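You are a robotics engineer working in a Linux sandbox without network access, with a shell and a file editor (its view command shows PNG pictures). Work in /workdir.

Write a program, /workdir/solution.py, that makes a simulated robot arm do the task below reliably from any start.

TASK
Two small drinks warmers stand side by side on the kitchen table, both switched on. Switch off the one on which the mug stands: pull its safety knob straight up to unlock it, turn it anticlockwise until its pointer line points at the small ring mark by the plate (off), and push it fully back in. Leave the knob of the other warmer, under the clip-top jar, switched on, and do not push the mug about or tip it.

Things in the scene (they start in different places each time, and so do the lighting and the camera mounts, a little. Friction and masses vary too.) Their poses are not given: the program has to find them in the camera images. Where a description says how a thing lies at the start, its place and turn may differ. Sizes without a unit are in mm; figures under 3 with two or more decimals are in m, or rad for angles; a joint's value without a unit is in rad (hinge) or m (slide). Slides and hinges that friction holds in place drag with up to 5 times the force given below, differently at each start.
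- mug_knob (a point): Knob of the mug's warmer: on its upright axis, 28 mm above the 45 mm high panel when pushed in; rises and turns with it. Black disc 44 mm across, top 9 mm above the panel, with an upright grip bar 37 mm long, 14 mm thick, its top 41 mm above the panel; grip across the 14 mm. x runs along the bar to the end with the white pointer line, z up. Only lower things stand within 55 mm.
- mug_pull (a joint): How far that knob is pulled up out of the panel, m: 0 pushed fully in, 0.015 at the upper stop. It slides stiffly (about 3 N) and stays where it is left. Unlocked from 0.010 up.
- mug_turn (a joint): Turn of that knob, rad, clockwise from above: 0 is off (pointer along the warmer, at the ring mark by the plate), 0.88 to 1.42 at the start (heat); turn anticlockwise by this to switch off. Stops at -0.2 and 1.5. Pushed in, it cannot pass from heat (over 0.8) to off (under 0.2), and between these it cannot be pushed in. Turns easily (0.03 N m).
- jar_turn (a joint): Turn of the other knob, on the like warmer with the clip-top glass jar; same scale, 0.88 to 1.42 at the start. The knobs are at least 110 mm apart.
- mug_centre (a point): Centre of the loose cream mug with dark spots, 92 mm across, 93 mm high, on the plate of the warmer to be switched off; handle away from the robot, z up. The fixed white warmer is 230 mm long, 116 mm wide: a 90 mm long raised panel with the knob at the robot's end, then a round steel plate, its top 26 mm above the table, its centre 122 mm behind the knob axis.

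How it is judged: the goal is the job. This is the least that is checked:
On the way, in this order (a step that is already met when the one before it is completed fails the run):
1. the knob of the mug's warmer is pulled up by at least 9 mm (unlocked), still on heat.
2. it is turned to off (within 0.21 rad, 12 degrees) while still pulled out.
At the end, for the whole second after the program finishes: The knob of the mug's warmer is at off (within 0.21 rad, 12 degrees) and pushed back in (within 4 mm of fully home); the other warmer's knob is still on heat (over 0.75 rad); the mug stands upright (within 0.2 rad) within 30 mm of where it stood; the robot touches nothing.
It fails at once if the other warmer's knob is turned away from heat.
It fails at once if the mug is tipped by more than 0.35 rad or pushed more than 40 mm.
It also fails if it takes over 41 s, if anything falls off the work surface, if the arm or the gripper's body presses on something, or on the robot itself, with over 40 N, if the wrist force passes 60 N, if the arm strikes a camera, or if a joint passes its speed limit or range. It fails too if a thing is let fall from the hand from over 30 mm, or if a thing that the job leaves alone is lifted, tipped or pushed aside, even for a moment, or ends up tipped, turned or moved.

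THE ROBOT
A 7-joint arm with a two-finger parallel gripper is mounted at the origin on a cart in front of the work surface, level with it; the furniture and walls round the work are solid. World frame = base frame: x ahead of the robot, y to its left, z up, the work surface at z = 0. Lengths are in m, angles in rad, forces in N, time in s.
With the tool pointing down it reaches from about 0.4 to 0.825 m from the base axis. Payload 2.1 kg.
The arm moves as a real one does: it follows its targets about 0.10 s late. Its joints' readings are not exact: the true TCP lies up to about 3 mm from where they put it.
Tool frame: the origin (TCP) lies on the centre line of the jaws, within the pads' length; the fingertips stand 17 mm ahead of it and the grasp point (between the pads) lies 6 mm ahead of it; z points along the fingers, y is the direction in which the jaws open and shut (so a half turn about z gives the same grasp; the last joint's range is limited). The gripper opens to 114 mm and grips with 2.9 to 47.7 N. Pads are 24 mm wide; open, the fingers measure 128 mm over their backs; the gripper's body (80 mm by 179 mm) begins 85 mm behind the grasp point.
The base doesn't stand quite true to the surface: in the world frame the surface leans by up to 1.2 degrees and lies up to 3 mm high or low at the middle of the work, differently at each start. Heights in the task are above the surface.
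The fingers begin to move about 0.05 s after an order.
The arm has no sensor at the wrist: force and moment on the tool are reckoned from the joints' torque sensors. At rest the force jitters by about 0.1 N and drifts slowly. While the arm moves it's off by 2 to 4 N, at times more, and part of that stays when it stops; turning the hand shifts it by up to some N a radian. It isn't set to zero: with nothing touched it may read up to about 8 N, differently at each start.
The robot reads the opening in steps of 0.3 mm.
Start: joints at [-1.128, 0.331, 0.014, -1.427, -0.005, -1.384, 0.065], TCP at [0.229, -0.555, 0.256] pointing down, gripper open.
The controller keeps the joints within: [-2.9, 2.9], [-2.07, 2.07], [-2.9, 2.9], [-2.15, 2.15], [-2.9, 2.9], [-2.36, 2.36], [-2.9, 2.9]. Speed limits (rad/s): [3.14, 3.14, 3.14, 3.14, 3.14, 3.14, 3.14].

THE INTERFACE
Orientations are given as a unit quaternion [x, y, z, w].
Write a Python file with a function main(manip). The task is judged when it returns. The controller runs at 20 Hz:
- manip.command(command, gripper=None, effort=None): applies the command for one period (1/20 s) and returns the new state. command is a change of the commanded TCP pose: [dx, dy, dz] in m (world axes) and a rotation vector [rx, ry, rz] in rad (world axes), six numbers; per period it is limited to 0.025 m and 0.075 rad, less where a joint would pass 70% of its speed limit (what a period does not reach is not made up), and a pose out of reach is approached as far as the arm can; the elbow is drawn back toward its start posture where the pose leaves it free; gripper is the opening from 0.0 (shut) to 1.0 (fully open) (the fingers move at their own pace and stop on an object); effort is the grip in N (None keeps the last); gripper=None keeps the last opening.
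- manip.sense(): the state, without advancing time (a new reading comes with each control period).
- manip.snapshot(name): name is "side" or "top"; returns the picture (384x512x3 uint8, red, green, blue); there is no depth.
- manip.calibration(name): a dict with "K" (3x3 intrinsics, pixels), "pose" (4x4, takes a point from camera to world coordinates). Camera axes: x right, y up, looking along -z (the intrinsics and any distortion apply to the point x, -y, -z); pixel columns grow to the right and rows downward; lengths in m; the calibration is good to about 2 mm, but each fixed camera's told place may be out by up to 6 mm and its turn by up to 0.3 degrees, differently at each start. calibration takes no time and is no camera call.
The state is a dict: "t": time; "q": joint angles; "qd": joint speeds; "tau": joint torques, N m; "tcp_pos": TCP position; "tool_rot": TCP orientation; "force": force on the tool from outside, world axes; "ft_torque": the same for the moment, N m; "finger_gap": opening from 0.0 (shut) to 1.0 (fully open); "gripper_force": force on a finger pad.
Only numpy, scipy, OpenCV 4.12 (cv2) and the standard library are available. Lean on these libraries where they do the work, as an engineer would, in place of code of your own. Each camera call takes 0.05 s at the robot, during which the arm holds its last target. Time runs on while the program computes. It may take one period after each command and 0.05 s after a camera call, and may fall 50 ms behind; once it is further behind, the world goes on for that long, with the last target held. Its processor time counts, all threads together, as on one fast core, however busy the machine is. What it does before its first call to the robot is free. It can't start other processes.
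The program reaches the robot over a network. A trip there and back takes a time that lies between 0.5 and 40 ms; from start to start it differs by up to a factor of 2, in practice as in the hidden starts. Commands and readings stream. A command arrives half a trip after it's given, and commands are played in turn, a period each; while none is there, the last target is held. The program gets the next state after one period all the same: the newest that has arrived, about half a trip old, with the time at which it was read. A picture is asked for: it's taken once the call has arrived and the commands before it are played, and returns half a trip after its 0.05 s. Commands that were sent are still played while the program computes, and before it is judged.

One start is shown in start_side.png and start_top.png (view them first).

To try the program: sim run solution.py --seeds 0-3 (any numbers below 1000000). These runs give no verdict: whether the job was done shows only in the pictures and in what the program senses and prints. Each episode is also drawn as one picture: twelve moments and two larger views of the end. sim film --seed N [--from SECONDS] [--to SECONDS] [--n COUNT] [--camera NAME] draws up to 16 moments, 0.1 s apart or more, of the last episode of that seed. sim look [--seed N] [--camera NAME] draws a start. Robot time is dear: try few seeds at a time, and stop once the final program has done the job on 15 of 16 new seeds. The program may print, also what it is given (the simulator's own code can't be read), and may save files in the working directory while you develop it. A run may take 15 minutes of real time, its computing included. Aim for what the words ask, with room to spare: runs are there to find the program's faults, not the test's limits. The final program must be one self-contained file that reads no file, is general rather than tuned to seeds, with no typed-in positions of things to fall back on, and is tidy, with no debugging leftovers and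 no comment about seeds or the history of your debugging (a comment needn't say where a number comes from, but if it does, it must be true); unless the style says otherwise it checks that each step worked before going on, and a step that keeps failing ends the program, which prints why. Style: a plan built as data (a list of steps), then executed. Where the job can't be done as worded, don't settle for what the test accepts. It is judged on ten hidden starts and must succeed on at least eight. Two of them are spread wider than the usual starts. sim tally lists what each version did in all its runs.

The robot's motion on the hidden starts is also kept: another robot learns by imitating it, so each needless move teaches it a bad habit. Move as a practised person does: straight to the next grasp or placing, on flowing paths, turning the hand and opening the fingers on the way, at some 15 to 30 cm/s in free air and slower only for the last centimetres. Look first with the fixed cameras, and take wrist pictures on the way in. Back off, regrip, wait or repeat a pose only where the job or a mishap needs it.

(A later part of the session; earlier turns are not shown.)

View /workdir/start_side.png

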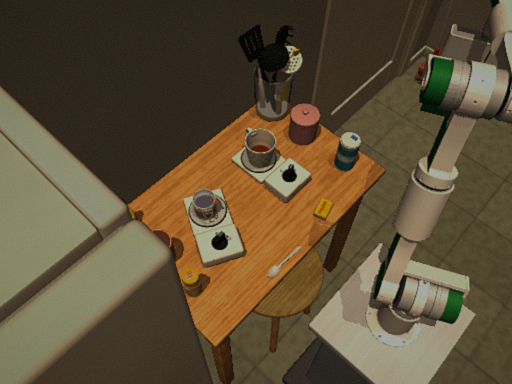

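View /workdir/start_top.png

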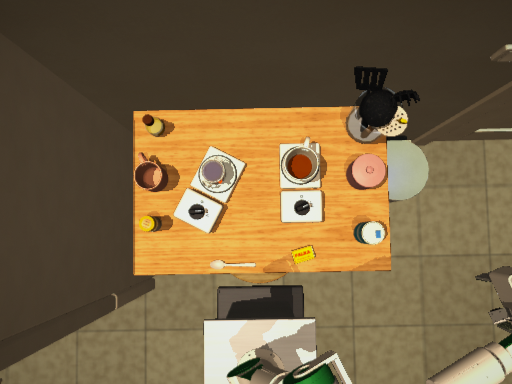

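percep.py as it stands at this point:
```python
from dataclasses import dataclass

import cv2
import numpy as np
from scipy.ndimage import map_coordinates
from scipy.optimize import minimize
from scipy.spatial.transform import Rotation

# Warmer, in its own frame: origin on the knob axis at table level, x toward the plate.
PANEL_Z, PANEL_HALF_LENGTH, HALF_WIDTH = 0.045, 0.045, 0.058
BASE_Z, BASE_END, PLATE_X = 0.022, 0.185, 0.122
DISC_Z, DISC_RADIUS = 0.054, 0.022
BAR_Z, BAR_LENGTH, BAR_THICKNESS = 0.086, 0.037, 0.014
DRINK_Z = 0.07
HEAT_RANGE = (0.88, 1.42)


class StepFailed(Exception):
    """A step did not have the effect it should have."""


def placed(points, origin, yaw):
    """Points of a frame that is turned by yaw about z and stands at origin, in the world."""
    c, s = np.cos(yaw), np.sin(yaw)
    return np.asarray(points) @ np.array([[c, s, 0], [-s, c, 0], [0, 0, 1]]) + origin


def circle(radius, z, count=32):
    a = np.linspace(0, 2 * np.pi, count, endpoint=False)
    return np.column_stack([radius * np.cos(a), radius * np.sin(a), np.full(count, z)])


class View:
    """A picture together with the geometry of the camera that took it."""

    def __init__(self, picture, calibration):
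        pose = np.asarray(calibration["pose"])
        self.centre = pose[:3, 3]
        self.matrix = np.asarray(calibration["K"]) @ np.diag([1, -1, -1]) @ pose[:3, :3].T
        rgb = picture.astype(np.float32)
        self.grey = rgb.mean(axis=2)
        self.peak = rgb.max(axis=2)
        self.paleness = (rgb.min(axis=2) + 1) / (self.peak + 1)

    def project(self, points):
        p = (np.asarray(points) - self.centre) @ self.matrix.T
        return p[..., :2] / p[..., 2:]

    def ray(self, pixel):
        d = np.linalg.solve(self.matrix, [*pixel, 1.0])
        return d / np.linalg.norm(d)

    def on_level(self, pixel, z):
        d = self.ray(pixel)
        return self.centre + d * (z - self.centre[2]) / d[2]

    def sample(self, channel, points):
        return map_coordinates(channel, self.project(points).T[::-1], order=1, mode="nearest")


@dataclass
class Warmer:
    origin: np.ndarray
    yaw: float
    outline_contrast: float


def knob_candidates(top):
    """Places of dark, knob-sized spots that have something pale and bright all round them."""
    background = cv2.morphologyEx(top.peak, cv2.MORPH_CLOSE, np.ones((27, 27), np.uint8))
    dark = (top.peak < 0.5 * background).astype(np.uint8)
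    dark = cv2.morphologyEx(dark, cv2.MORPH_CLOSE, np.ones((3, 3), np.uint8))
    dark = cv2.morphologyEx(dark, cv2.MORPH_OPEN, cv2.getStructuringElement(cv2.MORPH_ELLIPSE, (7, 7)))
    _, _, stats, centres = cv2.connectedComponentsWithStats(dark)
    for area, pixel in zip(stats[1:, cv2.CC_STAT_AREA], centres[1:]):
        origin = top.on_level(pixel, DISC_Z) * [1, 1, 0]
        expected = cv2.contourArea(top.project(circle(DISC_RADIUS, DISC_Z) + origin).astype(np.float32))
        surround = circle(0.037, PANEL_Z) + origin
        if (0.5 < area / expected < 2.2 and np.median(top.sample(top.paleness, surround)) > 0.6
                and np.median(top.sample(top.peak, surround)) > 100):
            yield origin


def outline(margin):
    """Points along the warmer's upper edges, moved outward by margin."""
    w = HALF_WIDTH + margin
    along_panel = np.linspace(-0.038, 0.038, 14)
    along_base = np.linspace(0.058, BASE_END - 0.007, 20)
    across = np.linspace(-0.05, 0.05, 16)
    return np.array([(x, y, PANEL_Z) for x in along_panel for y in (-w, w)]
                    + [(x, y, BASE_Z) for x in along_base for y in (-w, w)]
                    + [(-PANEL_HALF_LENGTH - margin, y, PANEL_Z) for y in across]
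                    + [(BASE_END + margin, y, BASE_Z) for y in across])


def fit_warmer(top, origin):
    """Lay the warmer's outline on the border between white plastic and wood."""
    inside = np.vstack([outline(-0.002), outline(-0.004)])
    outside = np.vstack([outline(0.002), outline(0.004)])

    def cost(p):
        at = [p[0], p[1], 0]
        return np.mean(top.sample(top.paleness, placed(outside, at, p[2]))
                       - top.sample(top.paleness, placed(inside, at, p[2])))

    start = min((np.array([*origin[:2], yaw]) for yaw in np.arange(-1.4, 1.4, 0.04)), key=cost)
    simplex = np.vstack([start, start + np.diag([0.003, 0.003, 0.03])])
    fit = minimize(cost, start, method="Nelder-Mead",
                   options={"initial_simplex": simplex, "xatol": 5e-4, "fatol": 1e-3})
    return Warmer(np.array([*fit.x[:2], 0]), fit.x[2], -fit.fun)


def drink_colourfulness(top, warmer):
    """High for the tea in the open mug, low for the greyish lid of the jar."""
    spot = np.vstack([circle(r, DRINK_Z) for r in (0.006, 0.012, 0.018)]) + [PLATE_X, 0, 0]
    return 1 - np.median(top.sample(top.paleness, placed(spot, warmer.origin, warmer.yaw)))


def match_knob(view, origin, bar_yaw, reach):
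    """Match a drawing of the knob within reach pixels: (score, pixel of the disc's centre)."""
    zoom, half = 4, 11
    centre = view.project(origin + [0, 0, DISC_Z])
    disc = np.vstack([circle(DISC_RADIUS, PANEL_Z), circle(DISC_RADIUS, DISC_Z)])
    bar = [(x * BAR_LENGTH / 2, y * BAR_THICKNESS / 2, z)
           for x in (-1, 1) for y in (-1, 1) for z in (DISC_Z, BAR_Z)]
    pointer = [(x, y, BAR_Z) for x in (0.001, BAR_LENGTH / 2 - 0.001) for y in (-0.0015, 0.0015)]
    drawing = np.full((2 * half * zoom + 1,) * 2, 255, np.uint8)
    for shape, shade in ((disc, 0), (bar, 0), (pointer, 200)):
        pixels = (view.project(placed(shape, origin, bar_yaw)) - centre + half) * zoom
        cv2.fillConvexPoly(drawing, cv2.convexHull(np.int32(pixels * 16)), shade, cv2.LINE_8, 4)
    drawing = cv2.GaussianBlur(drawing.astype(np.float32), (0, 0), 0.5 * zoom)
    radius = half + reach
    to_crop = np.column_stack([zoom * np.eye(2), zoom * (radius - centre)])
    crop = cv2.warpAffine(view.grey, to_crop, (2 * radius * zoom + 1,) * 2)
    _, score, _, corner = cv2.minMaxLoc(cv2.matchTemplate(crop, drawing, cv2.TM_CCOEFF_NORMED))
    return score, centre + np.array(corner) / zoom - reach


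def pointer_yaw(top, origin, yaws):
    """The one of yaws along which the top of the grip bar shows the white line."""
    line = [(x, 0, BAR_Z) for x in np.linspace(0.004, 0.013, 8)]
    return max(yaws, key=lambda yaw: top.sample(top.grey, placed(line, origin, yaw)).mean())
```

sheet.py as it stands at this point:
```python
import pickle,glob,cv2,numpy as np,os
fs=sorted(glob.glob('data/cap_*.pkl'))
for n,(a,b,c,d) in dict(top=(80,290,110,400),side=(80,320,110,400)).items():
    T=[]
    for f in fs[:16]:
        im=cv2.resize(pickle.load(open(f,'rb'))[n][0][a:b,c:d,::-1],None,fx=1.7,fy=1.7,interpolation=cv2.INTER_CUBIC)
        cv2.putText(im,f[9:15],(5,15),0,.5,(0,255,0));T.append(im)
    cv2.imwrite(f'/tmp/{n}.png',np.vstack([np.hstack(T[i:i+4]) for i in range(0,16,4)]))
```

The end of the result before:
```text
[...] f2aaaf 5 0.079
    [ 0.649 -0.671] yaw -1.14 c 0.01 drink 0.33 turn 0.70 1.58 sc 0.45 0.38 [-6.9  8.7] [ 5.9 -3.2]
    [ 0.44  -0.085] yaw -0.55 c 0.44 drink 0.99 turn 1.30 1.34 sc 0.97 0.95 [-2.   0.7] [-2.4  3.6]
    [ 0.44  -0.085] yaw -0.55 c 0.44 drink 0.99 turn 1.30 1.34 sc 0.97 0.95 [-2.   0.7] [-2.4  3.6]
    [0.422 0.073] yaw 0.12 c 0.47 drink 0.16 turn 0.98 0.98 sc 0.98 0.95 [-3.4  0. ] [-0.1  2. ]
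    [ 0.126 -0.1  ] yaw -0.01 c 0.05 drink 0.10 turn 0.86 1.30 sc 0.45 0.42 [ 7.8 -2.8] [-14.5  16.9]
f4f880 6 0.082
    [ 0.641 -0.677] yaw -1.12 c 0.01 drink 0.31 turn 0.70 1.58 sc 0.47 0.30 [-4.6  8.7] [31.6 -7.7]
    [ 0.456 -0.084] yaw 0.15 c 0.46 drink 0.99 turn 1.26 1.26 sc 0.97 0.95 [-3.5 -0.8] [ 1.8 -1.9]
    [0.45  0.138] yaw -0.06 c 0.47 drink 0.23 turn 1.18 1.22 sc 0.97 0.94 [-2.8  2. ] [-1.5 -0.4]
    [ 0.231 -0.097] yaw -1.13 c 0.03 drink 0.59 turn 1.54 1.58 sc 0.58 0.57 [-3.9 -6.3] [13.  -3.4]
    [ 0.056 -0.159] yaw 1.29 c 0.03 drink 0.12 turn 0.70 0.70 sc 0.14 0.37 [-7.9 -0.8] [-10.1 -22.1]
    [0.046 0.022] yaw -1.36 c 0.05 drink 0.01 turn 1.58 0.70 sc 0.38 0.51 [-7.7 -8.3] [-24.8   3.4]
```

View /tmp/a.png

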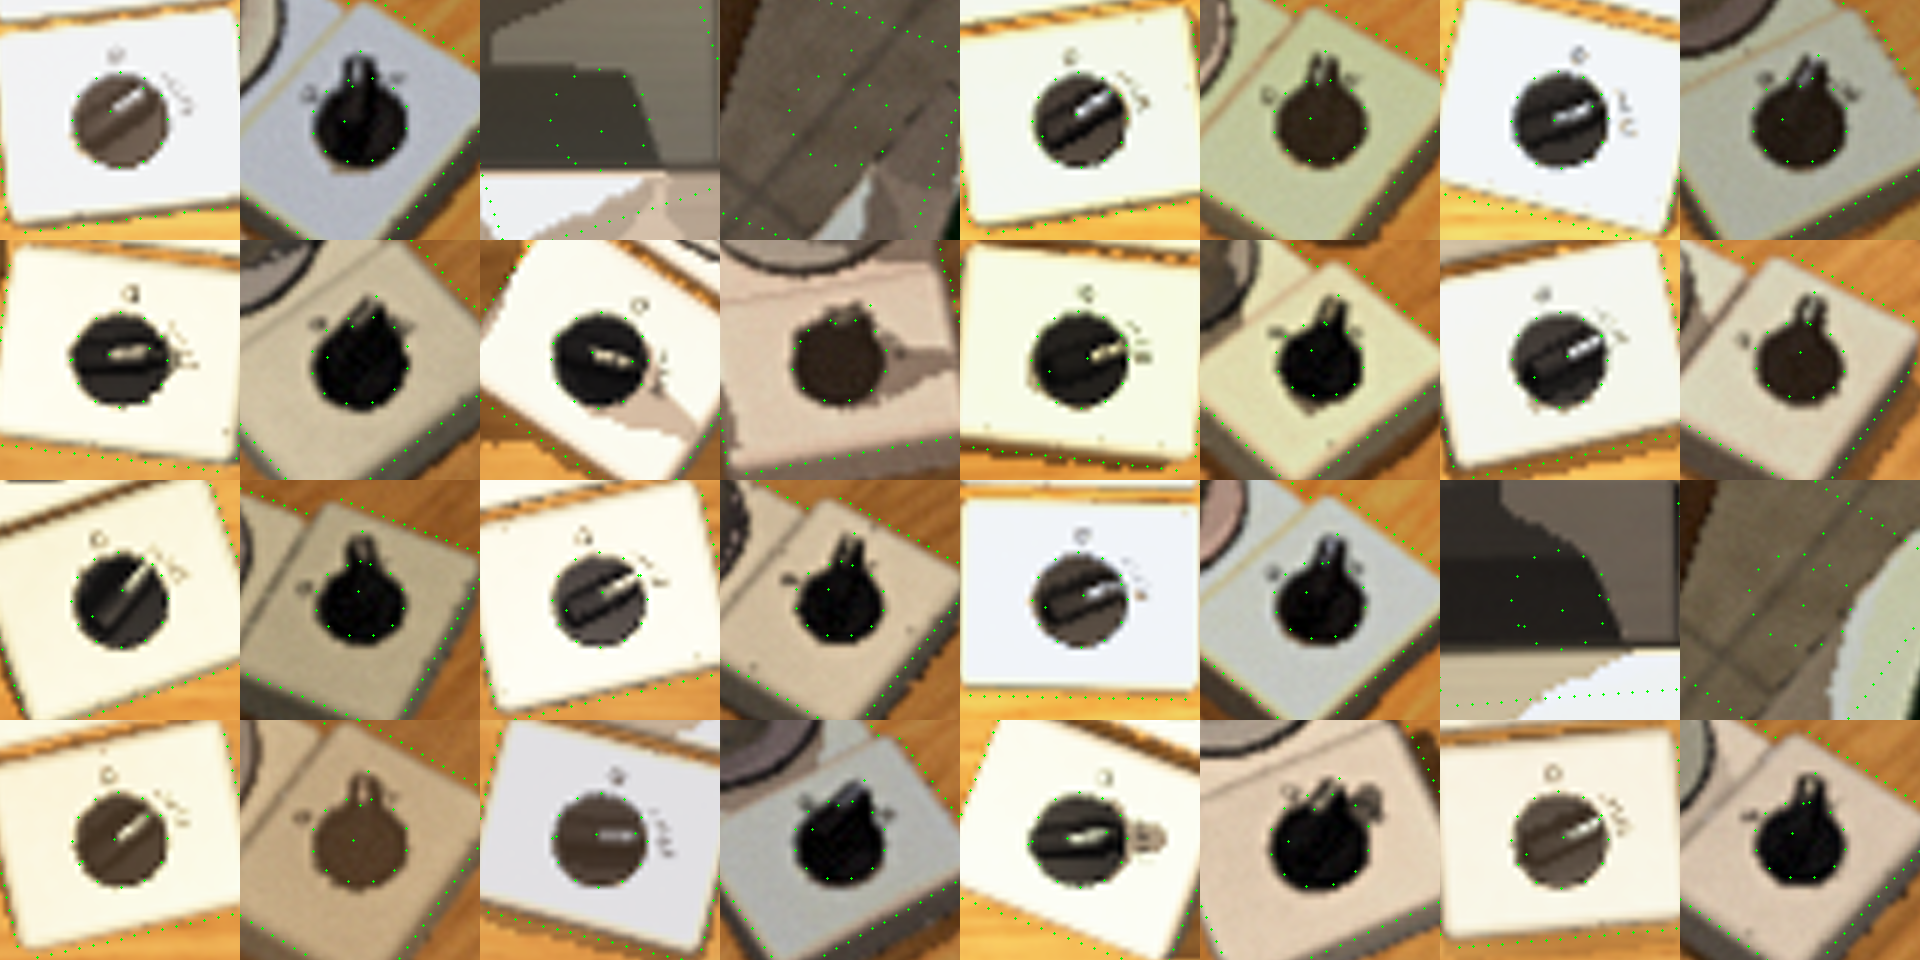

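```bash
cd /workdir; python - <<'E'
s=open('percep.py').read()
a=s.index('def knob_candidates');b=s.index('def outline')
s=s[:a]+'''def knob_candidates(top, count=6):
    """Places of the spots that look most like a dark disc of the knob's size on a light ground."""
    radius = DISC_RADIUS * top.focal / (top.centre[2] - DISC_Z)
    half = round(1.7 * radius)
    spot = np.float32(np.hypot(*np.mgrid[-half:half + 1, -half:half + 1]) > radius)
    likeness = cv2.matchTemplate(top.grey, spot, cv2.TM_CCOEFF_NORMED)
    for _ in range(count):
        _, score, _, corner = cv2.minMaxLoc(likeness)
        if score < 0.5:
            return
        cv2.circle(likeness, corner, half, -1, cv2.FILLED)
        yield top.on_level(np.add(corner, half), DISC_Z) * [1, 1, 0]


'''+s[b:]
s=s.replace('''        self.centre = pose[:3, 3]
''','''        self.centre = pose[:3, 3]
        self.focal = calibration["K"][0][0]
''').replace('''        self.peak = rgb.max(axis=2)
''','').replace('(self.peak + 1)','(rgb.max(axis=2) + 1)')
a=s.index('def pointer_yaw')
s=s[:a]+'''def triangulate(sightings):
    """The disc's centre that best agrees with the (view, pixel) sightings and with its known height."""
    up = np.array([0, 0, 1.0])
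    normal = np.outer(up, up) / HEIGHT_SPREAD ** 2
    right = normal @ (DISC_Z * up)
    for view, pixel in sightings:
        d = view.ray(pixel)
        across = (np.eye(3) - np.outer(d, d)) / RAY_SPREAD ** 2
        normal, right = normal + across, right + across @ view.centre
    return np.linalg.solve(normal, right)


@dataclass
class Knob:
    foot: np.ndarray      # where its axis meets the table
    bar_yaw: float        # where its pointer points
    off_yaw: float        # where the pointer is to point


def find_mug_knob(top, side):
    warmers = [fit_warmer(top, origin) for origin in knob_candidates(top)]
    warmers = [w for w in warmers if w.outline_contrast > 0.2]
    if len(warmers) != 2:
        raise StepFailed(f"{len(warmers)} warmers seen in place of two")
    colour = [drink_colourfulness(top, w) for w in warmers]
    if abs(colour[0] - colour[1]) < 0.15:
        raise StepFailed("the mug cannot be told from the jar")
    warmer = warmers[np.argmax(colour)]

    yaws = warmer.yaw - np.linspace(*HEAT_RANGE, 13)
    matches = [match_knob(top, warmer.origin, yaw, reach=3) for yaw in yaws]
    best = np.argmax([score for score, _ in matches])
    sightings = [(top, matches[best][1])]
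    score, pixel = match_knob(side, warmer.origin, yaws[best], reach=10)
    if score > 0.8:
        sightings.append((side, pixel))
    return Knob(triangulate(sightings) - [0, 0, DISC_Z], yaws[best], warmer.yaw)
'''
s=s.replace('HEAT_RANGE = (0.88, 1.42)\n','HEAT_RANGE = (0.88, 1.42)\nRAY_SPREAD, HEIGHT_SPREAD = 0.0045, 0.0025\n')
open('percep.py','w').write(s)
E
cat > t2.py <<'E'
import pickle,glob,time
from percep import *
for f in sorted(glob.glob('data/cap_*.pkl')):
    d=pickle.load(open(f,'rb'));t0=time.time()
    top,side=View(*d['top']),View(*d['side'])
    k=find_mug_knob(top,side);t=time.time()-t0
    print(f[9:15],k.foot.round(4),round(k.off_yaw,2),round(k.off_yaw-k.bar_yaw,2),round(t,3),[round(float(fit_warmer(top,o).outline_contrast),2) for o in knob_candidates(top)])
E
python t2.py
cat percep.py > exp.py; cat >> exp.py <<'E'

import pickle
from scipy.interpolate import BPoly
def down(yaw): return Rotation.from_euler('z',yaw)*Rotation.from_euler('x',np.pi)
def main(manip):
    top,side=[View(manip.snapshot(n),manip.calibration(n)) for n in('top','side')]
    k=find_mug_knob(top,side);print(k)
    s=manip.sense();P=np.array(s['tcp_pos']);R=Rotation.from_quat(s['tool_rot']);L=[]
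    def go(p,r,tag,g=None,e=None):
        nonlocal P,R,s
        s=manip.command([*(p-P),*(r*R.inv()).as_rotvec()],g,e);P=np.array(p);R=r
        L.append((tag,P,R.as_quat(),s))
    G=k.foot+[0,0,.082]
    mid=(P+G)/2;mid[2]=P[2];mid[:2]*=max(1,.52/np.hypot(*mid[:2]))
    c=BPoly(np.array([P,mid,[*G[:2],.24],[*G[:2],.2],G])[:,None],[0,1])
    u=np.linspace(0,1,200);l=np.r_[0,np.cumsum(np.linalg.norm(np.diff(c(u),axis=0),axis=1))]
    n=int(l[-1]/.17*20);R0=R;dr=(down(k.bar_yaw)*R.inv()).as_rotvec()
    for i in range(1,n+1):
        x=i/n;x=x**3*(10-15*x+6*x*x);y=min(1,x/.85);y=y*y*(3-2*y)
        go(c(np.interp(x*l[-1],l,u)),Rotation.from_rotvec(dr*y)*R0,'app',.45)
    for i in range(12):go(P,R,'wait')
    for i in range(20):go(P,R,'close',0,8)
    ax=R.apply([0,1,0])
    for i in range(30):
        f=s['force']-L[n+11][3]['force'];go(P+ax*np.clip(f@ax*.0001,-.001,.001),R,'centre')
    for i in range(10):go(P,R,'grip',0,30)
    f0=s['force']
    for i in range(50):
        go(P+[0,0,.0006 if (s['force']-f0)[2]>-24 and i<40 else 0],R,'pull')
    for i in range(3):go(P-[0,0,.0006],R,'ease')
    for i in range(40):go(P,Rotation.from_euler('z',(k.off_yaw-k.bar_yaw)/40)*R,'turn')
    for i in range(10):go(P,R,'wait')
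    for i in range(50):
        go(P-[0,0,.0006 if (s['force']-f0)[2]<24 and i<45 else 0],R,'push')
    for i in range(15):go(P,R,'open',.45)
    for i in range(15):go(P+[0,0,.005],R,'up')
    pickle.dump(L,open('data/exp.pkl','wb'))
E
sim run exp.py --seeds 11
cat > show.py <<'E'
import pickle,sys,numpy as np
from scipy.spatial.transform import Rotation as Ro
np.set_printoptions(suppress=True,linewidth=200,formatter={'float':'{:7.1f}'.format})
L=pickle.load(open(sys.argv[1],'rb'));st=int(sys.argv[2])
for tag,P,Q,s in L[::st]:
    R=Ro.from_quat(s['tool_rot'])
    print('%5.2f %-6s'%(s['t'],tag),P*1e3,(s['tcp_pos']-P)*1e3,(R*Ro.from_quat(Q).inv()).as_rotvec()*1e3,'F',s['force'],'gap %.1f gf %.1f Tz %.2f'%(s['finger_gap']*114,s['gripper_force'],s['ft_torque'][2]))
E
python show.py data/exp.pkl 2; ls pics
```

```text
07fd27 [ 5.446e-01  1.386e-01 -2.000e-04] 0.12 1.15 0.101 [0.45, 0.42, 0.03, 0.05, 0.04, 0.02]
1e18af [5.083e-01 6.810e-02 4.000e-04] 0.13 1.15 0.093 [0.41, 0.41, 0.03, 0.13, 0.03, 0.0]
seed 11: ran (19.2 s, 0.08 s of it while the program computed)
  peaks (forces smoothed over 0.04 s; joint_speed as a share of its limit): {'wrist_N': 33.45, 'joint_speed': 0.38}
  printed:
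    Knob(foot=array([5.26260088e-01, 1.42003019e-01, 4.86647467e-04]), bar_yaw=np.float64(-1.8496324230244807), off_yaw=np.float64(-0.5646324230244808))
seed 11 drawn, picture: /workdir/pics/film_17_11.png
1 run
 0.24 app    [  230.9  -552.3   251.0] [    0.0     0.0    -0.0] [    0.1    -0.0     0.0] F [   -1.2     1.6    -2.0] gap 114.0 gf 0.0 Tz 0.01
 0.34 app    [  231.0  -552.1   251.0] [   -0.1    -0.2    -0.0] [    0.0    -0.0     0.0] F [   -1.1     1.4    -1.5] gap 106.5 gf 0.0 Tz -0.00
 0.44 app    [  231.5  -551.5   251.0] [   -0.6    -0.8    -0.0] [    0.0    -0.0     0.0] F [   -1.0     0.9    -1.6] gap 93.9 gf 0.0 Tz -0.02
 0.54 app    [  232.5  -550.2   251.0] [   -1.5    -2.1     0.2] [   -0.3    -0.2    -0.7] F [   -1.1     0.6    -2.1] gap 80.4 gf 0.0 Tz -0.03
 0.64 app    [  234.2  -547.9   251.0] [   -2.8    -4.1     2.0] [   -3.4    -1.2    -2.2] F [   -2.2     0.2    -2.9] gap 66.9 gf 0.0 Tz -0.09
 0.74 app    [  236.7  -544.4   251.0] [   -4.8    -6.1     3.5] [   -6.2    -2.2    -4.4] F [   -2.6    -1.6    -1.4] gap 54.6 gf 0.0 Tz -0.17
 0.84 app    [  240.1  -539.7   251.0] [   -6.2    -7.4     4.1] [   -7.3    -2.2    -4.9] F [   -2.9    -0.7    -0.9] gap 51.7 gf 0.0 Tz -0.14
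 0.94 app    [  244.5  -533.6   251.0] [   -7.1    -8.6     4.4] [   -7.8    -2.3    -4.3] F [   -2.3    -1.0    -1.5] gap 51.4 gf 0.0 Tz -0.13
 1.04 app    [  249.9  -525.9   251.0] [   -8.2   -10.0     4.5] [   -8.2    -2.1    -3.8] F [   -3.1    -0.4    -1.5] gap 51.4 gf 0.0 Tz -0.15
 1.14 app    [  256.4  -516.5   251.0] [   -9.0   -11.5     4.6] [   -8.4    -2.1    -2.4] F [   -2.9     1.4    -1.7] gap 51.4 gf 0.0 Tz -0.08
 1.24 app    [  263.9  -505.5   250.9] [   -9.4   -12.9     4.6] [   -8.3    -2.4    -0.1] F [   -2.9     1.3    -1.4] gap 51.4 gf 0.0 Tz -0.07
 1.34 app    [  272.3  -492.6   250.9] [  -10.0   -14.4     4.7] [   -8.3    -2.5     2.5] F [   -3.4     0.2    -2.4] gap 51.4 gf 0.0 Tz -0.13
 1.44 app    [  281.7  -478.1   250.8] [  -10.7   -16.0     4.7] [   -8.2    -2.5     5.2] F [   -3.6    -0.9    -1.9] gap 51.4 gf 0.0 Tz -0.18
 1.54 app    [  291.9  -461.7   250.7] [  -11.4   -17.8     4.8] [   -8.3    -2.4     8.3] F [   -2.6    -1.2    -1.1] gap 51.4 gf 0.0 Tz -0.15
 1.64 app    [  302.8  -443.6   250.5] [  -12.1   -19.5     4.9] [   -8.4    -2.4    11.9] F [   -3.3    -0.3    -1.1] gap 51.4 gf 0.0 Tz -0.16
 1.74 app    [  314.3  -423.8   250.3] [  -12.7   -21.1     5.0] [   -8.4    -2.3    16.2] F [   -3.3     1.3    -0.8] gap 51.4 gf 0.0 Tz -0.10
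 1.84 app    [  326.3  -402.4   250.0] [  -13.2   -22.7     5.1] [   -8.5    -2.2    20.9] F [   -2.7     0.4    -2.4] gap 51.4 gf 0.0 Tz -0.10
 1.94 app    [  338.6  -379.4   249.6] [  -13.5   -24.2     5.2] [   -8.5    -2.1    26.0] F [   -3.6    -1.0    -0.6] gap 51.4 gf 0.0 Tz -0.19
 2.04 app    [  351.3  -354.9   249.1] [  -13.8   -25.6     5.4] [   -8.6    -2.0    31.1] F [   -1.8    -0.2    -0.5] gap 51.4 gf 0.0 Tz -0.10
 2.14 app    [  364.0  -329.2   248.5] [  -13.9   -26.9     5.6] [   -8.6    -1.8    36.0] F [   -1.1     0.7    -1.0] gap 51.4 gf 0.0 Tz -0.04
 2.24 app    [  376.8  -302.3   247.8] [  -13.9   -28.0     5.7] [   -8.7    -1.6    40.2] F [   -3.4    -0.9    -1.0] gap 51.4 gf 0.0 Tz -0.18
 2.34 app    [  389.5  -274.5   246.9] [  -13.9   -29.0     5.9] [   -8.7    -1.4    43.3] F [   -3.1     0.1    -0.6] gap 51.4 gf 0.0 Tz -0.15
 2.44 app    [  402.1  -245.8   245.8] [  -13.7   -29.8     6.1] [   -8.7    -1.2    45.0] F [   -3.1     1.4     0.1] gap 51.4 gf 0.0 Tz -0.12
 2.54 app    [  414.3  -216.5   244.5] [  -13.5   -30.4     6.4] [   -8.8    -0.9    44.8] F [   -3.5    -0.9    -2.3] gap 51.4 gf 0.0 Tz -0.19
 2.64 app    [  426.2  -186.8   243.0] [  -13.1   -30.8     6.6] [   -8.7    -0.6    42.3] F [   -3.1    -0.2    -1.5] gap 51.4 gf 0.0 Tz -0.17
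 2.74 app    [  437.7  -156.9   241.2] [  -12.7   -31.0     6.9] [   -8.6    -0.3    37.5] F [   -2.6     1.3    -0.7] gap 51.4 gf 0.0 Tz -0.12
 2.84 app    [  448.7  -127.0   239.0] [  -12.3   -31.1     7.3] [   -8.6    -0.1    36.2] F [   -2.1    -0.3    -0.8] gap 51.4 gf 0.0 Tz -0.13
 2.94 app    [  459.1   -97.3   236.5] [  -11.9   -30.9     8.1] [   -9.0    -0.6    33.0] F [   -2.2     0.8    -0.5] gap 51.4 gf 0.0 Tz -0.12
 3.04 app    [  469.0   -68.1   233.5] [  -11.3   -30.4     9.6] [   -9.8    -2.7    29.6] F [   -3.5     1.6    -2.5] gap 51.4 gf 0.0 Tz -0.19
 3.14 app    [  478.2   -39.5   230.0] [  -11.7   -29.6     9.5] [   -9.6    -0.8    25.6] F [   -2.8     0.4    -0.3] gap 51.4 gf 0.0 Tz -0.15
 3.24 app    [  486.7   -11.8   225.9] [  -12.6   -28.8     8.8] [   -9.4     2.7    21.0] F [   -3.7     0.5    -2.8] gap 51.4 gf 0.0 Tz -0.21
 3.34 app    [  494.5    14.8   221.0] [  -12.1   -27.9     9.4] [   -9.6     2.8    16.1] F [   -2.7     1.4    -1.3] gap 51.4 gf 0.0 Tz -0.15
 3.44 app    [  501.6    40.0   215.1] [  -11.4   -26.7    10.4] [   -9.7     2.9    11.1] F [   -2.0     1.9    -0.0] gap 51.4 gf 0.0 Tz -0.12
 3.54 app    [  507.9    63.5   208.0] [  -10.6   -25.1    11.6] [   -9.8     2.8     6.4] F [   -2.8    -0.7    -0.4] gap 51.4 gf 0.0 Tz -0.15
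 3.64 app    [  513.3    84.9   199.5] [   -9.9   -23.1    13.1] [   -9.8     2.7     2.1] F [   -2.7     1.7    -0.4] gap 51.4 gf 0.0 Tz -0.15
 3.74 app    [  517.9   103.7   188.9] [   -9.0   -20.3    15.1] [   -9.8     2.5    -1.0] F [   -3.2     1.1    -1.4] gap 51.4 gf 0.0 Tz -0.17
 3.84 app    [  521.4   118.9   176.2] [   -8.1   -16.1    17.3] [   -9.7     2.3    -0.6] F [   -3.6     0.5    -1.3] gap 51.4 gf 0.0 Tz -0.21
 3.94 app    [  523.8   129.7   161.6] [   -6.4   -10.3    19.8] [   -8.4     0.9     1.6] F [   -2.9     2.4    -0.6] gap 51.4 gf 0.0 Tz -0.17
 4.04 app    [  525.1   136.1   146.7] [   -3.5    -5.4    21.5] [   -6.8    -2.3     2.4] F [   -2.5     0.1     1.2] gap 51.4 gf 0.0 Tz -0.15
 4.14 app    [  525.8   139.4   132.8] [   -2.5    -3.5    19.8] [   -7.2    -0.4     0.4] F [   -4.1     1.5     0.1] gap 51.4 gf 0.0 Tz -0.21
 4.24 app    [  526.1   141.0   120.5] [   -2.1    -3.1    17.3] [   -7.8     1.4    -2.1] F [   -3.7     2.4    -0.5] gap 51.4 gf 0.0 Tz -0.20
 4.34 app    [  526.2   141.6   110.1] [   -1.7    -4.6    15.0] [   -9.0     2.3    -6.2] F [   -2.9     2.8    -0.3] gap 51.4 gf 0.0 Tz -0.16
 4.44 app    [  526.2   141.9   101.7] [   -1.0    -7.0    12.9] [  -10.0     2.6   -10.4] F [   -2.9     2.1    -0.3] gap 51.4 gf 0.0 Tz -0.17
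 4.54 app    [  526.3   142.0    95.0] [   -1.1    -5.4    11.1] [   -9.1     2.7    -8.5] F [   -1.5     2.9     0.4] gap 51.4 gf 0.0 Tz -0.08
 4.64 app    [  526.3   142.0    90.0] [   -1.3    -4.2     9.5] [   -9.1     2.6    -6.6] F [   -2.1     2.4     0.8] gap 51.4 gf 0.0 Tz -0.11
 4.74 app    [  526.3   142.0    86.4] [   -1.5    -3.3     8.0] [   -8.7     2.7    -4.9] F [   -2.1     1.9    -0.7] gap 51.4 gf 0.0 Tz -0.11
 4.84 app    [  526.3   142.0    84.2] [   -1.6    -2.8     6.8] [   -8.4     2.8    -3.9] F [   -2.2     3.1     0.2] gap 51.4 gf 0.0 Tz -0.12
 4.94 app    [  526.3   142.0    83.0] [   -1.7    -2.5     5.8] [   -8.2     2.8    -3.3] F [   -2.5     2.8    -0.7] gap 51.4 gf 0.0 Tz -0.14
 5.04 app    [  526.3   142.0    82.6] [   -2.0    -2.4     4.9] [   -8.3     3.2    -2.9] F [   -2.7     2.6    -0.1] gap 51.4 gf 0.0 Tz -0.14
 5.14 app    [  526.3   142.0    82.5] [   -2.6    -2.5     4.1] [   -8.7     4.2    -2.7] F [   -3.3     1.9    -0.4] gap 51.4 gf 0.0 Tz -0.18
 5.24 wait   [  526.3   142.0    82.5] [   -3.4    -2.7     3.4] [   -9.1     5.6    -2.5] F [   -2.0     1.6    -0.5] gap 51.4 gf 0.0 Tz -0.11
 5.34 wait   [  526.3   142.0    82.5] [   -3.7    -2.7     3.3] [   -9.2     6.3    -2.3] F [   -2.9     1.8    -0.9] gap 51.4 gf 0.0 Tz -0.17
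 5.44 wait   [  526.3   142.0    82.5] [   -3.0    -1.8     3.7] [   -8.3     4.8    -1.4] F [   -3.6     1.5    -0.4] gap 51.4 gf 0.0 Tz -0.19
 5.54 wait   [  526.3   142.0    82.5] [   -2.7    -0.4     4.0] [   -7.2     4.2     0.9] F [   -3.1     0.9    -0.9] gap 51.4 gf 0.0 Tz -0.16
 5.64 wait   [  526.3   142.0    82.5] [   -2.7     0.7     4.2] [   -6.9     3.8     2.6] F [   -3.2     0.7    -0.7] gap 51.4 gf 0.0 Tz -0.16
 5.74 wait   [  526.3   142.0    82.5] [   -2.4    -0.0     4.3] [   -7.4     3.4     1.3] F [   -2.1     0.2    -0.8] gap 51.4 gf 0.0 Tz -0.10
 5.84 close  [  526.3   142.0    82.5] [   -2.0    -1.7     4.4] [   -7.7     3.3    -1.8] F [   -2.6     0.8    -1.5] gap 49.1 gf 0.0 Tz -0.13
 5.94 close  [  526.3   142.0    82.5] [   -1.7    -3.1     4.4] [   -8.4     3.1    -4.2] F [   -2.1     0.6    -0.2] gap 37.6 gf 0.0 Tz -0.11
 6.04 close  [  526.3   142.0    82.5] [   -1.7    -2.4     4.5] [   -7.7     3.0    -3.4] F [   -2.6     1.7    -0.7] gap 24.4 gf 0.0 Tz -0.14
 6.14 close  [  526.3   142.0    82.5] [    1.2    -3.5     4.8] [  -11.0    -4.3     9.8] F [   -1.7     3.3    -3.4] gap 14.1 gf 8.0 Tz -0.13
 6.24 close  [  526.3   142.0    82.5] [    1.1    -3.4     4.8] [  -10.6    -4.1     6.0] F [   -0.7     2.8    -3.8] gap 14.1 gf 8.0 Tz -0.14
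 6.34 close  [  526.3   142.0    82.5] [    1.1    -3.4     4.9] [   -9.6    -3.8     2.1] F [    0.2     2.4    -4.8] gap 14.1 gf 8.0 Tz -0.17
 6.44 close  [  526.3   142.0    82.5] [    1.0    -3.4     4.9] [   -9.4    -3.7     0.5] F [    0.7     2.5    -4.6] gap 14.1 gf 8.0 Tz -0.14
 6.54 close  [  526.3   142.0    82.5] [    1.0    -3.4     4.9] [   -9.5    -3.7     0.5] F [    0.7     2.5    -4.7] gap 14.1 gf 8.0 Tz -0.14
 6.64 close  [  526.3   142.0    82.5] [    1.0    -3.4     4.9] [   -9.5    -3.7     0.5] F [    0.8     2.6    -4.7] gap 14.1 gf 8.0 Tz -0.15
 6.74 close  [  526.3   142.0    82.5] [    1.0    -3.4     4.9] [   -9.5    -3.7     0.5] F [    0.7     2.6    -4.7] gap 14.1 gf 8.0 Tz -0.14
 6.84 centre [  526.6   141.9    82.5] [    0.7    -3.3     4.9] [   -9.5    -3.6     0.6] F [    0.7     2.7    -5.0] gap 14.1 gf 8.0 Tz -0.14
 6.94 centre [  527.0   141.8    82.5] [    0.3    -3.2     4.8] [   -9.6    -2.9     0.8] F [    0.6     2.9    -4.5] gap 14.1 gf 8.0 Tz -0.13
 7.04 centre [  527.3   141.7    82.5] [    0.0    -3.1     4.8] [   -9.5    -2.0     0.3] F [    0.3     3.2    -4.0] gap 14.1 gf 8.0 Tz -0.13
 7.14 centre [  527.6   141.6    82.5] [   -0.3    -3.0     4.8] [   -9.3    -1.3    -0.3] F [    0.2     2.8    -3.8] gap 14.1 gf 8.0 Tz -0.14
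 7.24 centre [  527.9   141.5    82.5] [   -0.5    -3.0     4.8] [   -9.1    -0.6    -0.9] F [   -0.2     3.0    -3.7] gap 14.1 gf 8.0 Tz -0.15
 7.34 centre [  528.1   141.5    82.5] [   -0.7    -2.9     4.8] [   -8.9    -0.0    -1.6] F [    0.2     2.9    -3.5] gap 14.1 gf 8.0 Tz -0.14
 7.44 centre [  528.4   141.4    82.5] [   -1.0    -2.8     4.8] [   -8.8     0.6    -2.0] F [    0.1     2.4    -3.1] gap 14.1 gf 8.0 Tz -0.14
 7.54 centre [  528.7   141.3    82.5] [   -1.3    -2.8     4.8] [   -8.6     1.2    -2.5] F [    0.1     2.2    -2.7] gap 14.1 gf 8.0 Tz -0.14
 7.64 centre [  529.0   141.2    82.5] [   -1.6    -2.7     4.8] [   -8.5     1.8    -2.8] F [    0.0     2.0    -2.3] gap 14.1 gf 8.0 Tz -0.14
 7.74 centre [  529.2   141.2    82.5] [   -1.8    -2.6     4.8] [   -8.5     2.5    -2.9] F [   -0.2     2.1    -1.7] gap 14.1 gf 8.0 Tz -0.13
 7.84 centre [  529.5   141.1    82.5] [   -2.0    -2.5     4.8] [   -8.5     3.0    -3.0] F [   -0.3     1.8    -1.5] gap 14.1 gf 8.0 Tz -0.11
 7.94 centre [  529.7   141.0    82.5] [   -2.2    -2.5     4.8] [   -8.5     3.5    -3.0] F [   -1.0     1.8    -0.8] gap 14.1 gf 8.0 Tz -0.11
 8.04 centre [  529.8   141.0    82.5] [   -2.3    -2.5     4.8] [   -8.5     3.9    -3.0] F [   -1.4     1.7     0.0] gap 14.1 gf 8.0 Tz -0.13
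 8.14 centre [  529.8   141.0    82.5] [   -2.3    -2.4     4.8] [   -8.5     4.1    -2.9] F [   -1.5     1.4     0.4] gap 14.1 gf 8.0 Tz -0.10
 8.24 centre [  529.8   141.0    82.5] [   -2.3    -2.4     4.8] [   -8.5     4.2    -2.9] F [   -1.8     1.3     1.0] gap 14.1 gf 8.0 Tz -0.11
 8.34 grip   [  529.8   141.0    82.5] [   -2.2    -2.4     4.8] [   -8.5     4.2    -3.2] F [   -1.3     0.7     1.5] gap 14.1 gf 29.9 Tz -0.09
 8.44 grip   [  529.8   141.0    82.5] [   -2.2    -2.4     4.7] [   -8.4     4.1    -3.2] F [   -1.9     0.5     2.1] gap 14.1 gf 29.9 Tz -0.11
 8.54 grip   [  529.8   141.0    82.5] [   -2.2    -2.4     4.7] [   -8.4     4.1    -3.2] F [   -2.3     0.6     2.5] gap 14.1 gf 29.9 Tz -0.10
 8.64 grip   [  529.8   141.0    82.5] [   -2.2    -2.4     4.7] [   -8.4     4.0    -3.1] F [   -2.7     0.7     2.8] gap 14.1 gf 29.9 Tz -0.12
 8.74 grip   [  529.8   141.0    82.5] [   -2.2    -2.4     4.7] [   -8.3     4.0    -3.1] F [   -3.2     0.7     3.5] gap 14.1 gf 29.9 Tz -0.12
 8.84 pull   [  529.8   141.0    83.7] [   -2.2    -2.4     3.5] [   -8.3     3.9    -3.1] F [   -3.1     0.5     2.4] gap 14.1 gf 29.9 Tz -0.11
 8.94 pull   [  529.8   141.0    84.9] [   -2.2    -2.4     2.4] [   -8.2     3.7    -3.1] F [   -2.3     0.3    -1.1] gap 14.1 gf 29.9 Tz -0.11
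 9.04 pull   [  529.8   141.0    86.1] [   -2.2    -2.4     1.3] [   -8.3     3.9    -3.0] F [   -0.8    -0.1    -6.4] gap 14.1 gf 29.9 Tz -0.12
 9.14 pull   [  529.8   141.0    87.3] [   -2.3    -2.4     0.2] [   -8.4     4.3    -2.8] F [    1.4     0.0   -10.9] gap 14.1 gf 29.9 Tz -0.13
 9.24 pull   [  529.8   141.0    88.5] [   -2.2    -2.4    -0.1] [   -8.8     5.4    -2.8] F [    1.5     0.2   -11.3] gap 14.1 gf 29.9 Tz -0.11
 9.34 pull   [  529.8   141.0    89.7] [   -2.2    -2.4    -0.6] [   -9.0     6.1    -2.8] F [    1.8     0.8   -11.3] gap 14.1 gf 29.9 Tz -0.09
 9.44 pull   [  529.8   141.0    90.9] [   -2.2    -2.4    -1.2] [   -9.3     6.8    -2.7] F [    1.3     1.5   -11.1] gap 14.1 gf 29.9 Tz -0.12
 9.54 pull   [  529.8   141.0    92.1] [   -2.2    -2.3    -1.6] [   -9.6     7.4    -2.7] F [    1.1     1.3   -12.5] gap 14.1 gf 29.9 Tz -0.16
 9.64 pull   [  529.8   141.0    93.3] [   -2.2    -2.3    -1.8] [   -9.6     7.6    -2.7] F [    2.2     1.3   -11.9] gap 14.1 gf 29.9 Tz -0.09
 9.74 pull   [  529.8   141.0    94.5] [   -2.2    -2.3    -1.8] [   -9.6     7.7    -2.7] F [    1.6     2.5   -10.9] gap 14.1 gf 29.9 Tz -0.13
 9.84 pull   [  529.8   141.0    95.7] [   -2.2    -2.3    -1.8] [   -9.7     7.7    -2.6] F [    1.4     2.6   -11.6] gap 14.1 gf 29.9 Tz -0.12
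 9.94 pull   [  529.8   141.0    96.9] [   -2.3    -2.3    -1.8] [   -9.7     7.8    -2.6] F [   -0.1     1.4   -11.0] gap 14.1 gf 29.9 Tz -0.21
10.04 pull   [  529.8   141.0    98.1] [   -2.3    -2.3    -1.9] [   -9.7     7.8    -2.6] F [   -0.3     2.8   -11.4] gap 14.1 gf 29.9 Tz -0.22
10.14 pull   [  529.8   141.0    99.3] [   -2.3    -2.3    -1.9] [   -9.7     7.9    -2.6] F [    0.9     2.0   -10.8] gap 14.1 gf 29.9 Tz -0.16
10.24 pull   [  529.8   141.0   100.5] [   -2.3    -2.3    -1.9] [   -9.7     7.9    -2.6] F [    2.2     1.3    -9.9] gap 14.1 gf 29.9 Tz -0.09
10.34 pull   [  529.8   141.0   101.7] [   -2.3    -2.3    -1.9] [   -9.8     7.9    -2.6] F [    2.8     2.1   -11.5] gap 14.1 gf 29.9 Tz -0.04
10.44 pull   [  529.8   141.0   102.9] [   -2.3    -2.3    -1.9] [   -9.8     8.0    -2.6] F [    2.4     2.1   -12.6] gap 14.1 gf 29.9 Tz -0.08
10.54 pull   [  529.8   141.0   104.1] [   -2.3    -2.3    -1.9] [   -9.8     8.0    -2.6] F [    3.1     1.8   -13.5] gap 14.1 gf 29.9 Tz -0.04
10.64 pull   [  529.8   141.0   105.3] [   -2.3    -2.3    -2.8] [   -9.8     8.0    -2.5] F [    3.6     1.1   -17.3] gap 14.1 gf 29.9 Tz -0.08
10.74 pull   [  529.8   141.0   106.5] [   -2.4    -2.3    -3.9] [   -9.8     8.2    -2.3] F [    5.1     1.1   -21.3] gap 14.1 gf 29.9 Tz -0.05
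10.84 pull   [  529.8   141.0   106.5] [   -2.4    -2.3    -3.9] [   -9.8     8.3    -2.3] F [    6.2     1.0   -23.7] gap 14.1 gf 29.9 Tz -0.05
10.94 pull   [  529.8   141.0   106.5] [   -2.4    -2.3    -3.8] [   -9.7     8.2    -2.1] F [    6.3     0.5   -24.2] gap 14.1 gf 29.9 Tz -0.04
11.04 pull   [  529.8   141.0   106.5] [   -2.5    -2.3    -3.8] [   -9.7     8.0    -2.1] F [    6.6     0.3   -24.3] gap 14.1 gf 29.9 Tz -0.04
11.14 pull   [  529.8   141.0   106.5] [   -2.5    -2.3    -3.8] [   -9.6     7.9    -2.1] F [    6.8     0.3   -25.1] gap 14.1 gf 29.9 Tz -0.05
11.24 pull   [  529.8   141.0   106.5] [   -2.5    -2.3    -3.8] [   -9.6     7.7    -2.1] F [    7.0     0.4   -25.8] gap 14.1 gf 29.9 Tz -0.05
11.34 ease   [  529.8   141.0   105.3] [   -2.5    -2.3    -2.6] [   -9.5     7.6    -2.1] F [    7.4     0.3   -26.3] gap 14.1 gf 29.9 Tz -0.03
11.44 turn   [  529.8   141.0   104.7] [   -2.5    -2.3    -2.0] [   -9.5     7.2   -33.5] F [    6.8     0.1   -26.6] gap 14.1 gf 29.9 Tz -0.07
11.54 turn   [  529.8   141.0   104.7] [   -2.4    -2.3    -2.0] [   -9.2     7.3   -75.5] F [    5.8    -0.1   -25.3] gap 14.1 gf 30.0 Tz -0.30
11.64 turn   [  529.8   141.0   104.7] [   -2.0    -2.4    -2.0] [  -10.0     7.6   -80.0] F [    5.8     0.3   -22.5] gap 14.1 gf 30.0 Tz -0.24
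11.74 turn   [  529.8   141.0   104.7] [   -1.7    -2.4    -2.0] [  -10.1     7.2   -81.2] F [    4.0     0.5   -22.9] gap 14.1 gf 30.0 Tz -0.34
11.84 turn   [  529.8   141.0   104.7] [   -1.4    -2.5    -2.0] [  -10.0     6.1   -81.7] F [    4.8    -0.8   -22.7] gap 14.1 gf 30.0 Tz -0.32
11.94 turn   [  529.8   141.0   104.7] [   -1.1    -2.5    -2.0] [   -9.8     4.9   -82.0] F [    6.5     1.0   -22.7] gap 14.1 gf 30.0 Tz -0.22
12.04 turn   [  529.8   141.0   104.7] [   -0.8    -2.6    -2.0] [   -9.6     3.7   -82.2] F [    5.7     1.4   -22.6] gap 14.1 gf 29.9 Tz -0.27
12.14 turn   [  529.8   141.0   104.7] [   -0.5    -2.5    -2.0] [   -9.3     2.4   -82.4] F [    6.9    -0.0   -23.2] gap 13.8 gf 29.9 Tz -0.26
12.24 turn   [  529.8   141.0   104.7] [   -0.2    -2.5    -2.0] [   -8.9     1.2   -82.5] F [    6.7     0.9   -23.1] gap 13.8 gf 29.9 Tz -0.27
12.34 turn   [  529.8   141.0   104.7] [    0.1    -2.5    -2.0] [   -8.5    -0.0   -82.6] F [    8.0    -0.3   -24.3] gap 13.8 gf 29.9 Tz -0.24
12.44 turn   [  529.8   141.0   104.7] [    0.4    -2.4    -2.0] [   -8.1    -1.2   -82.6] F [    8.0     1.7   -24.1] gap 13.8 gf 29.9 Tz -0.23
12.54 turn   [  529.8   141.0   104.7] [    0.7    -2.3    -2.0] [   -7.6    -2.4   -82.6] F [    8.1     1.2   -25.7] gap 13.8 gf 29.9 Tz -0.24
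12.64 turn   [  529.8   141.0   104.7] [    1.0    -2.2    -2.0] [   -7.1    -3.6   -82.6] F [    7.9     1.7   -26.4] gap 13.8 gf 29.9 Tz -0.25
12.74 turn   [  529.8   141.0   104.7] [    1.2    -2.1    -1.9] [   -6.6    -4.6   -82.5] F [   10.0     1.1   -25.6] gap 13.8 gf 29.9 Tz -0.19
12.84 turn   [  529.8   141.0   104.7] [    1.5    -1.9    -1.9] [   -5.9    -5.8   -82.4] F [    9.4     1.8   -26.0] gap 13.8 gf 29.9 Tz -0.21
12.94 turn   [  529.8   141.0   104.7] [    1.7    -1.8    -1.9] [   -5.2    -6.8   -82.3] F [   10.0     2.4   -27.7] gap 13.8 gf 29.9 Tz -0.17
13.04 turn   [  529.8   141.0   104.7] [    1.9    -1.6    -1.9] [   -4.4    -7.7   -82.2] F [   11.2     2.5   -25.2] gap 13.8 gf 29.9 Tz -0.15
13.14 turn   [  529.8   141.0   104.7] [    2.2    -1.4    -1.9] [   -3.8    -8.7   -81.9] F [   10.8     2.8   -26.3] gap 13.8 gf 29.9 Tz -0.14
13.24 turn   [  529.8   141.0   104.7] [    2.3    -1.1    -1.9] [   -3.1    -9.5   -81.5] F [   10.5     1.7   -27.2] gap 13.8 gf 29.9 Tz -0.21
13.34 turn   [  529.8   141.0   104.7] [    2.5    -0.9    -1.8] [   -2.4   -10.3   -81.2] F [   11.7     1.7   -26.8] gap 13.8 gf 29.9 Tz -0.19
13.44 wait   [  529.8   141.0   104.7] [    2.7    -0.6    -1.8] [   -1.7   -11.1   -49.8] F [   13.9     3.0   -27.3] gap 13.8 gf 29.9 Tz -0.07
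13.54 wait   [  529.8   141.0   104.7] [    2.8    -0.5    -1.8] [   -1.7   -11.4   -22.3] F [   12.9     2.7   -26.6] gap 13.8 gf 29.9 Tz -0.12
13.64 wait   [  529.8   141.0   104.7] [    2.7    -0.5    -1.8] [   -1.7   -12.0   -17.3] F [   12.6     1.6   -28.0] gap 13.8 gf 29.9 Tz -0.19
13.74 wait   [  529.8   141.0   104.7] [    2.7    -0.5    -1.8] [   -1.5   -12.8   -16.4] F [   13.5     1.3   -29.3] gap 13.8 gf 29.9 Tz -0.19
13.84 wait   [  529.8   141.0   104.7] [    2.6    -0.5    -1.8] [   -1.3   -13.5   -16.1] F [   13.6     1.7   -30.2] gap 13.8 gf 29.9 Tz -0.20
13.94 push   [  529.8   141.0   104.1] [    2.6    -0.5    -1.1] [   -1.2   -14.3   -15.8] F [   14.5     1.9   -31.2] gap 13.8 gf 29.9 Tz -0.18
14.04 push   [  529.8   141.0   102.9] [    2.5    -0.5     0.1] [   -0.9   -15.2   -15.8] F [   14.5     1.9   -31.7] gap 13.8 gf 29.9 Tz -0.18
14.14 push   [  529.8   141.0   101.7] [    2.5    -0.5     1.2] [   -0.9   -15.9   -15.7] F [   13.7     1.5   -27.3] gap 13.8 gf 29.9 Tz -0.18
14.24 push   [  529.8   141.0   100.5] [    2.6    -0.5     2.3] [   -1.0   -16.5   -15.5] F [   12.7     2.0   -22.0] gap 13.8 gf 29.9 Tz -0.16
14.34 push   [  529.8   141.0    99.3] [    2.6    -0.5     3.5] [   -1.1   -16.9   -15.4] F [   11.2     2.1   -18.0] gap 13.8 gf 29.9 Tz -0.15
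14.44 push   [  529.8   141.0    98.1] [    2.6    -0.5     4.6] [   -1.2   -17.1   -15.3] F [    9.7     1.5   -14.0] gap 13.8 gf 29.9 Tz -0.16
14.54 push   [  529.8   141.0    96.9] [    2.7    -0.5     5.8] [   -1.2   -17.2   -15.3] F [    8.5     1.1    -9.9] gap 13.8 gf 30.0 Tz -0.17
14.64 push   [  529.8   141.0    95.7] [    2.7    -0.5     6.9] [   -1.3   -17.3   -15.4] F [    7.1     1.4    -5.4] gap 13.8 gf 30.0 Tz -0.15
14.74 push   [  529.8   141.0    94.5] [    2.8    -0.5     8.0] [   -1.3   -17.4   -15.5] F [    5.7     1.3    -1.1] gap 13.8 gf 30.0 Tz -0.13
14.84 push   [  529.8   141.0    93.3] [    2.8    -0.5     9.1] [   -1.3   -17.5   -15.6] F [    4.4     1.3     3.3] gap 13.8 gf 30.0 Tz -0.14
14.94 push   [  529.8   141.0    92.1] [    2.8    -0.5    10.3] [   -1.3   -17.6   -15.7] F [    2.7     1.3     7.3] gap 13.8 gf 30.0 Tz -0.12
15.04 push   [  529.8   141.0    90.9] [    2.9    -0.5    11.1] [   -1.2   -17.8   -15.8] F [    1.9     0.9     8.3] gap 13.8 gf 30.0 Tz -0.13
15.14 push   [  529.8   141.0    89.7] [    2.9    -0.5    11.4] [   -1.2   -17.6   -15.9] F [    2.0     1.3     9.6] gap 13.8 gf 30.0 Tz -0.09
15.24 push   [  529.8   141.0    88.5] [    2.9    -0.5    11.7] [   -1.2   -17.3   -16.0] F [    1.4     1.6     9.2] gap 13.8 gf 30.0 Tz -0.07
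15.34 push   [  529.8   141.0    87.3] [    3.0    -0.5    11.9] [   -1.2   -17.0   -16.1] F [    1.2     1.7     9.9] gap 13.8 gf 30.0 Tz -0.05
15.44 push   [  529.8   141.0    86.1] [    3.0    -0.5    12.0] [   -1.3   -16.7   -16.2] F [    0.4     0.9     9.7] gap 13.8 gf 30.0 Tz -0.09
15.54 push   [  529.8   141.0    84.9] [    3.0    -0.5    12.0] [   -1.3   -16.7   -16.2] F [    0.4     1.5     9.5] gap 13.8 gf 30.0 Tz -0.06
15.64 push   [  529.8   141.0    83.7] [    3.0    -0.5    12.0] [   -1.3   -16.6   -16.2] F [    2.5     1.5     9.3] gap 13.8 gf 30.0 Tz -0.02
15.74 push   [  529.8   141.0    82.5] [    3.0    -0.5    12.0] [   -1.3   -16.6   -16.2] F [    2.8     0.4     9.3] gap 13.8 gf 30.0 Tz -0.07
15.84 push   [  529.8   141.0    81.3] [    3.1    -0.5    12.0] [   -1.3   -16.6   -16.2] F [    1.9     0.2     9.9] gap 13.8 gf 30.0 Tz -0.10
15.94 push   [  529.8   141.0    80.1] [    3.1    -0.5    12.0] [   -1.3   -16.6   -16.2] F [    1.9     1.0     9.6] gap 13.8 gf 30.0 Tz -0.06
16.04 push   [  529.8   141.0    78.9] [    3.1    -0.5    12.0] [   -1.3   -16.6   -16.2] F [    0.4     1.3     9.2] gap 13.8 gf 30.0 Tz -0.07
16.14 push   [  529.8   141.0    77.7] [    3.1    -0.5    12.0] [   -1.3   -16.6   -16.2] F [    1.5     0.7     8.8] gap 13.8 gf 30.0 Tz -0.08
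16.24 push   [  529.8   141.0    77.7] [    3.1    -0.5    10.9] [   -1.3   -16.6   -16.2] F [    1.8     0.8     8.8] gap 13.8 gf 30.0 Tz -0.07
16.34 push   [  529.8   141.0    77.7] [    3.1    -0.5    10.7] [   -1.3   -16.7   -16.2] F [    2.5     1.1     8.6] gap 13.8 gf 30.0 Tz -0.05
16.44 open   [  529.8   141.0    77.7] [    3.1    -0.5    10.6] [   -1.3   -16.9   -16.1] F [    2.6     1.2     8.6] gap 13.8 gf 30.0 Tz -0.06
16.54 open   [  529.8   141.0    77.7] [   -3.5     2.0     7.0] [    1.9    -0.1   -10.6] F [   -0.7     1.0    -1.6] gap 21.2 gf 0.0 Tz 0.07
16.64 open   [  529.8   141.0    77.7] [   -3.3     3.3     5.4] [    0.7    -3.0    -6.6] F [   -0.4     1.6    -0.8] gap 34.2 gf 0.0 Tz 0.07
16.74 open   [  529.8   141.0    77.7] [   -1.6     0.8     5.0] [   -0.6    -7.4    -6.9] F [   -1.7     1.9    -1.6] gap 47.1 gf 0.0 Tz 0.07
16.84 open   [  529.8   141.0    77.7] [   -1.4    -2.0     4.7] [   -2.8    -7.1    -8.3] F [   -1.8     3.6    -1.6] gap 50.8 gf 0.0 Tz 0.17
16.94 open   [  529.8   141.0    77.7] [   -1.5    -2.1     4.5] [   -3.4    -7.0    -6.6] F [   -1.2     3.3    -1.6] gap 51.1 gf 0.0 Tz 0.15
17.04 open   [  529.8   141.0    77.7] [   -1.6    -2.2     4.5] [   -4.0    -7.0    -5.4] F [   -1.1     3.3    -1.7] gap 51.4 gf 0.0 Tz 0.16
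17.14 open   [  529.8   141.0    77.7] [   -1.7    -2.3     4.4] [   -4.6    -7.0    -4.3] F [   -1.4     2.3    -1.7] gap 51.4 gf 0.0 Tz 0.09
17.24 up     [  529.8   141.0    87.7] [   -3.1    -2.8    -5.5] [   -6.5    -3.2    -3.4] F [   -0.1     2.4    -2.1] gap 51.4 gf 0.0 Tz 0.11
17.34 up     [  529.8   141.0    97.7] [   -6.9    -4.1    -9.1] [  -10.5     8.3    -3.1] F [   -1.7     1.1    -4.0] gap 51.4 gf 0.0 Tz 0.08
17.44 up     [  529.8   141.0   107.7] [   -3.2    -2.8    -7.9] [   -6.9    -2.5    -3.0] F [   -0.7     1.6    -3.2] gap 51.4 gf 0.0 Tz 0.07
17.54 up     [  529.8   141.0   117.7] [   -2.1    -2.3    -6.6] [   -5.6    -5.7    -2.9] F [    2.1     0.5    -2.8] gap 51.4 gf 0.0 Tz 0.05
17.64 up     [  529.8   141.0   127.7] [   -1.9    -2.3    -5.9] [   -5.3    -6.5    -2.9] F [    1.3     2.1    -3.4] gap 51.4 gf 0.0 Tz 0.13
17.74 up     [  529.8   141.0   137.7] [   -1.8    -2.2    -5.5] [   -5.2    -6.8    -2.9] F [   -0.8     2.1    -3.1] gap 51.4 gf 0.0 Tz 0.10
17.84 up     [  529.8   141.0   147.7] [   -1.8    -2.2    -5.2] [   -5.1    -7.0    -2.9] F [    0.1     1.4    -2.2] gap 51.4 gf 0.0 Tz 0.08
film_17_11.png
look_1.png
Traceback (most recent call last):
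  File "/workdir/t2.py", line 6, in <module>
    k=find_mug_knob(top,side);t=time.time()-t0
  File "/workdir/percep.py", line 161, in find_mug_knob
    raise StepFailed(f"{len(warmers)} warmers seen in place of two")
percep.StepFailed: 3 warmers seen in place of two
```

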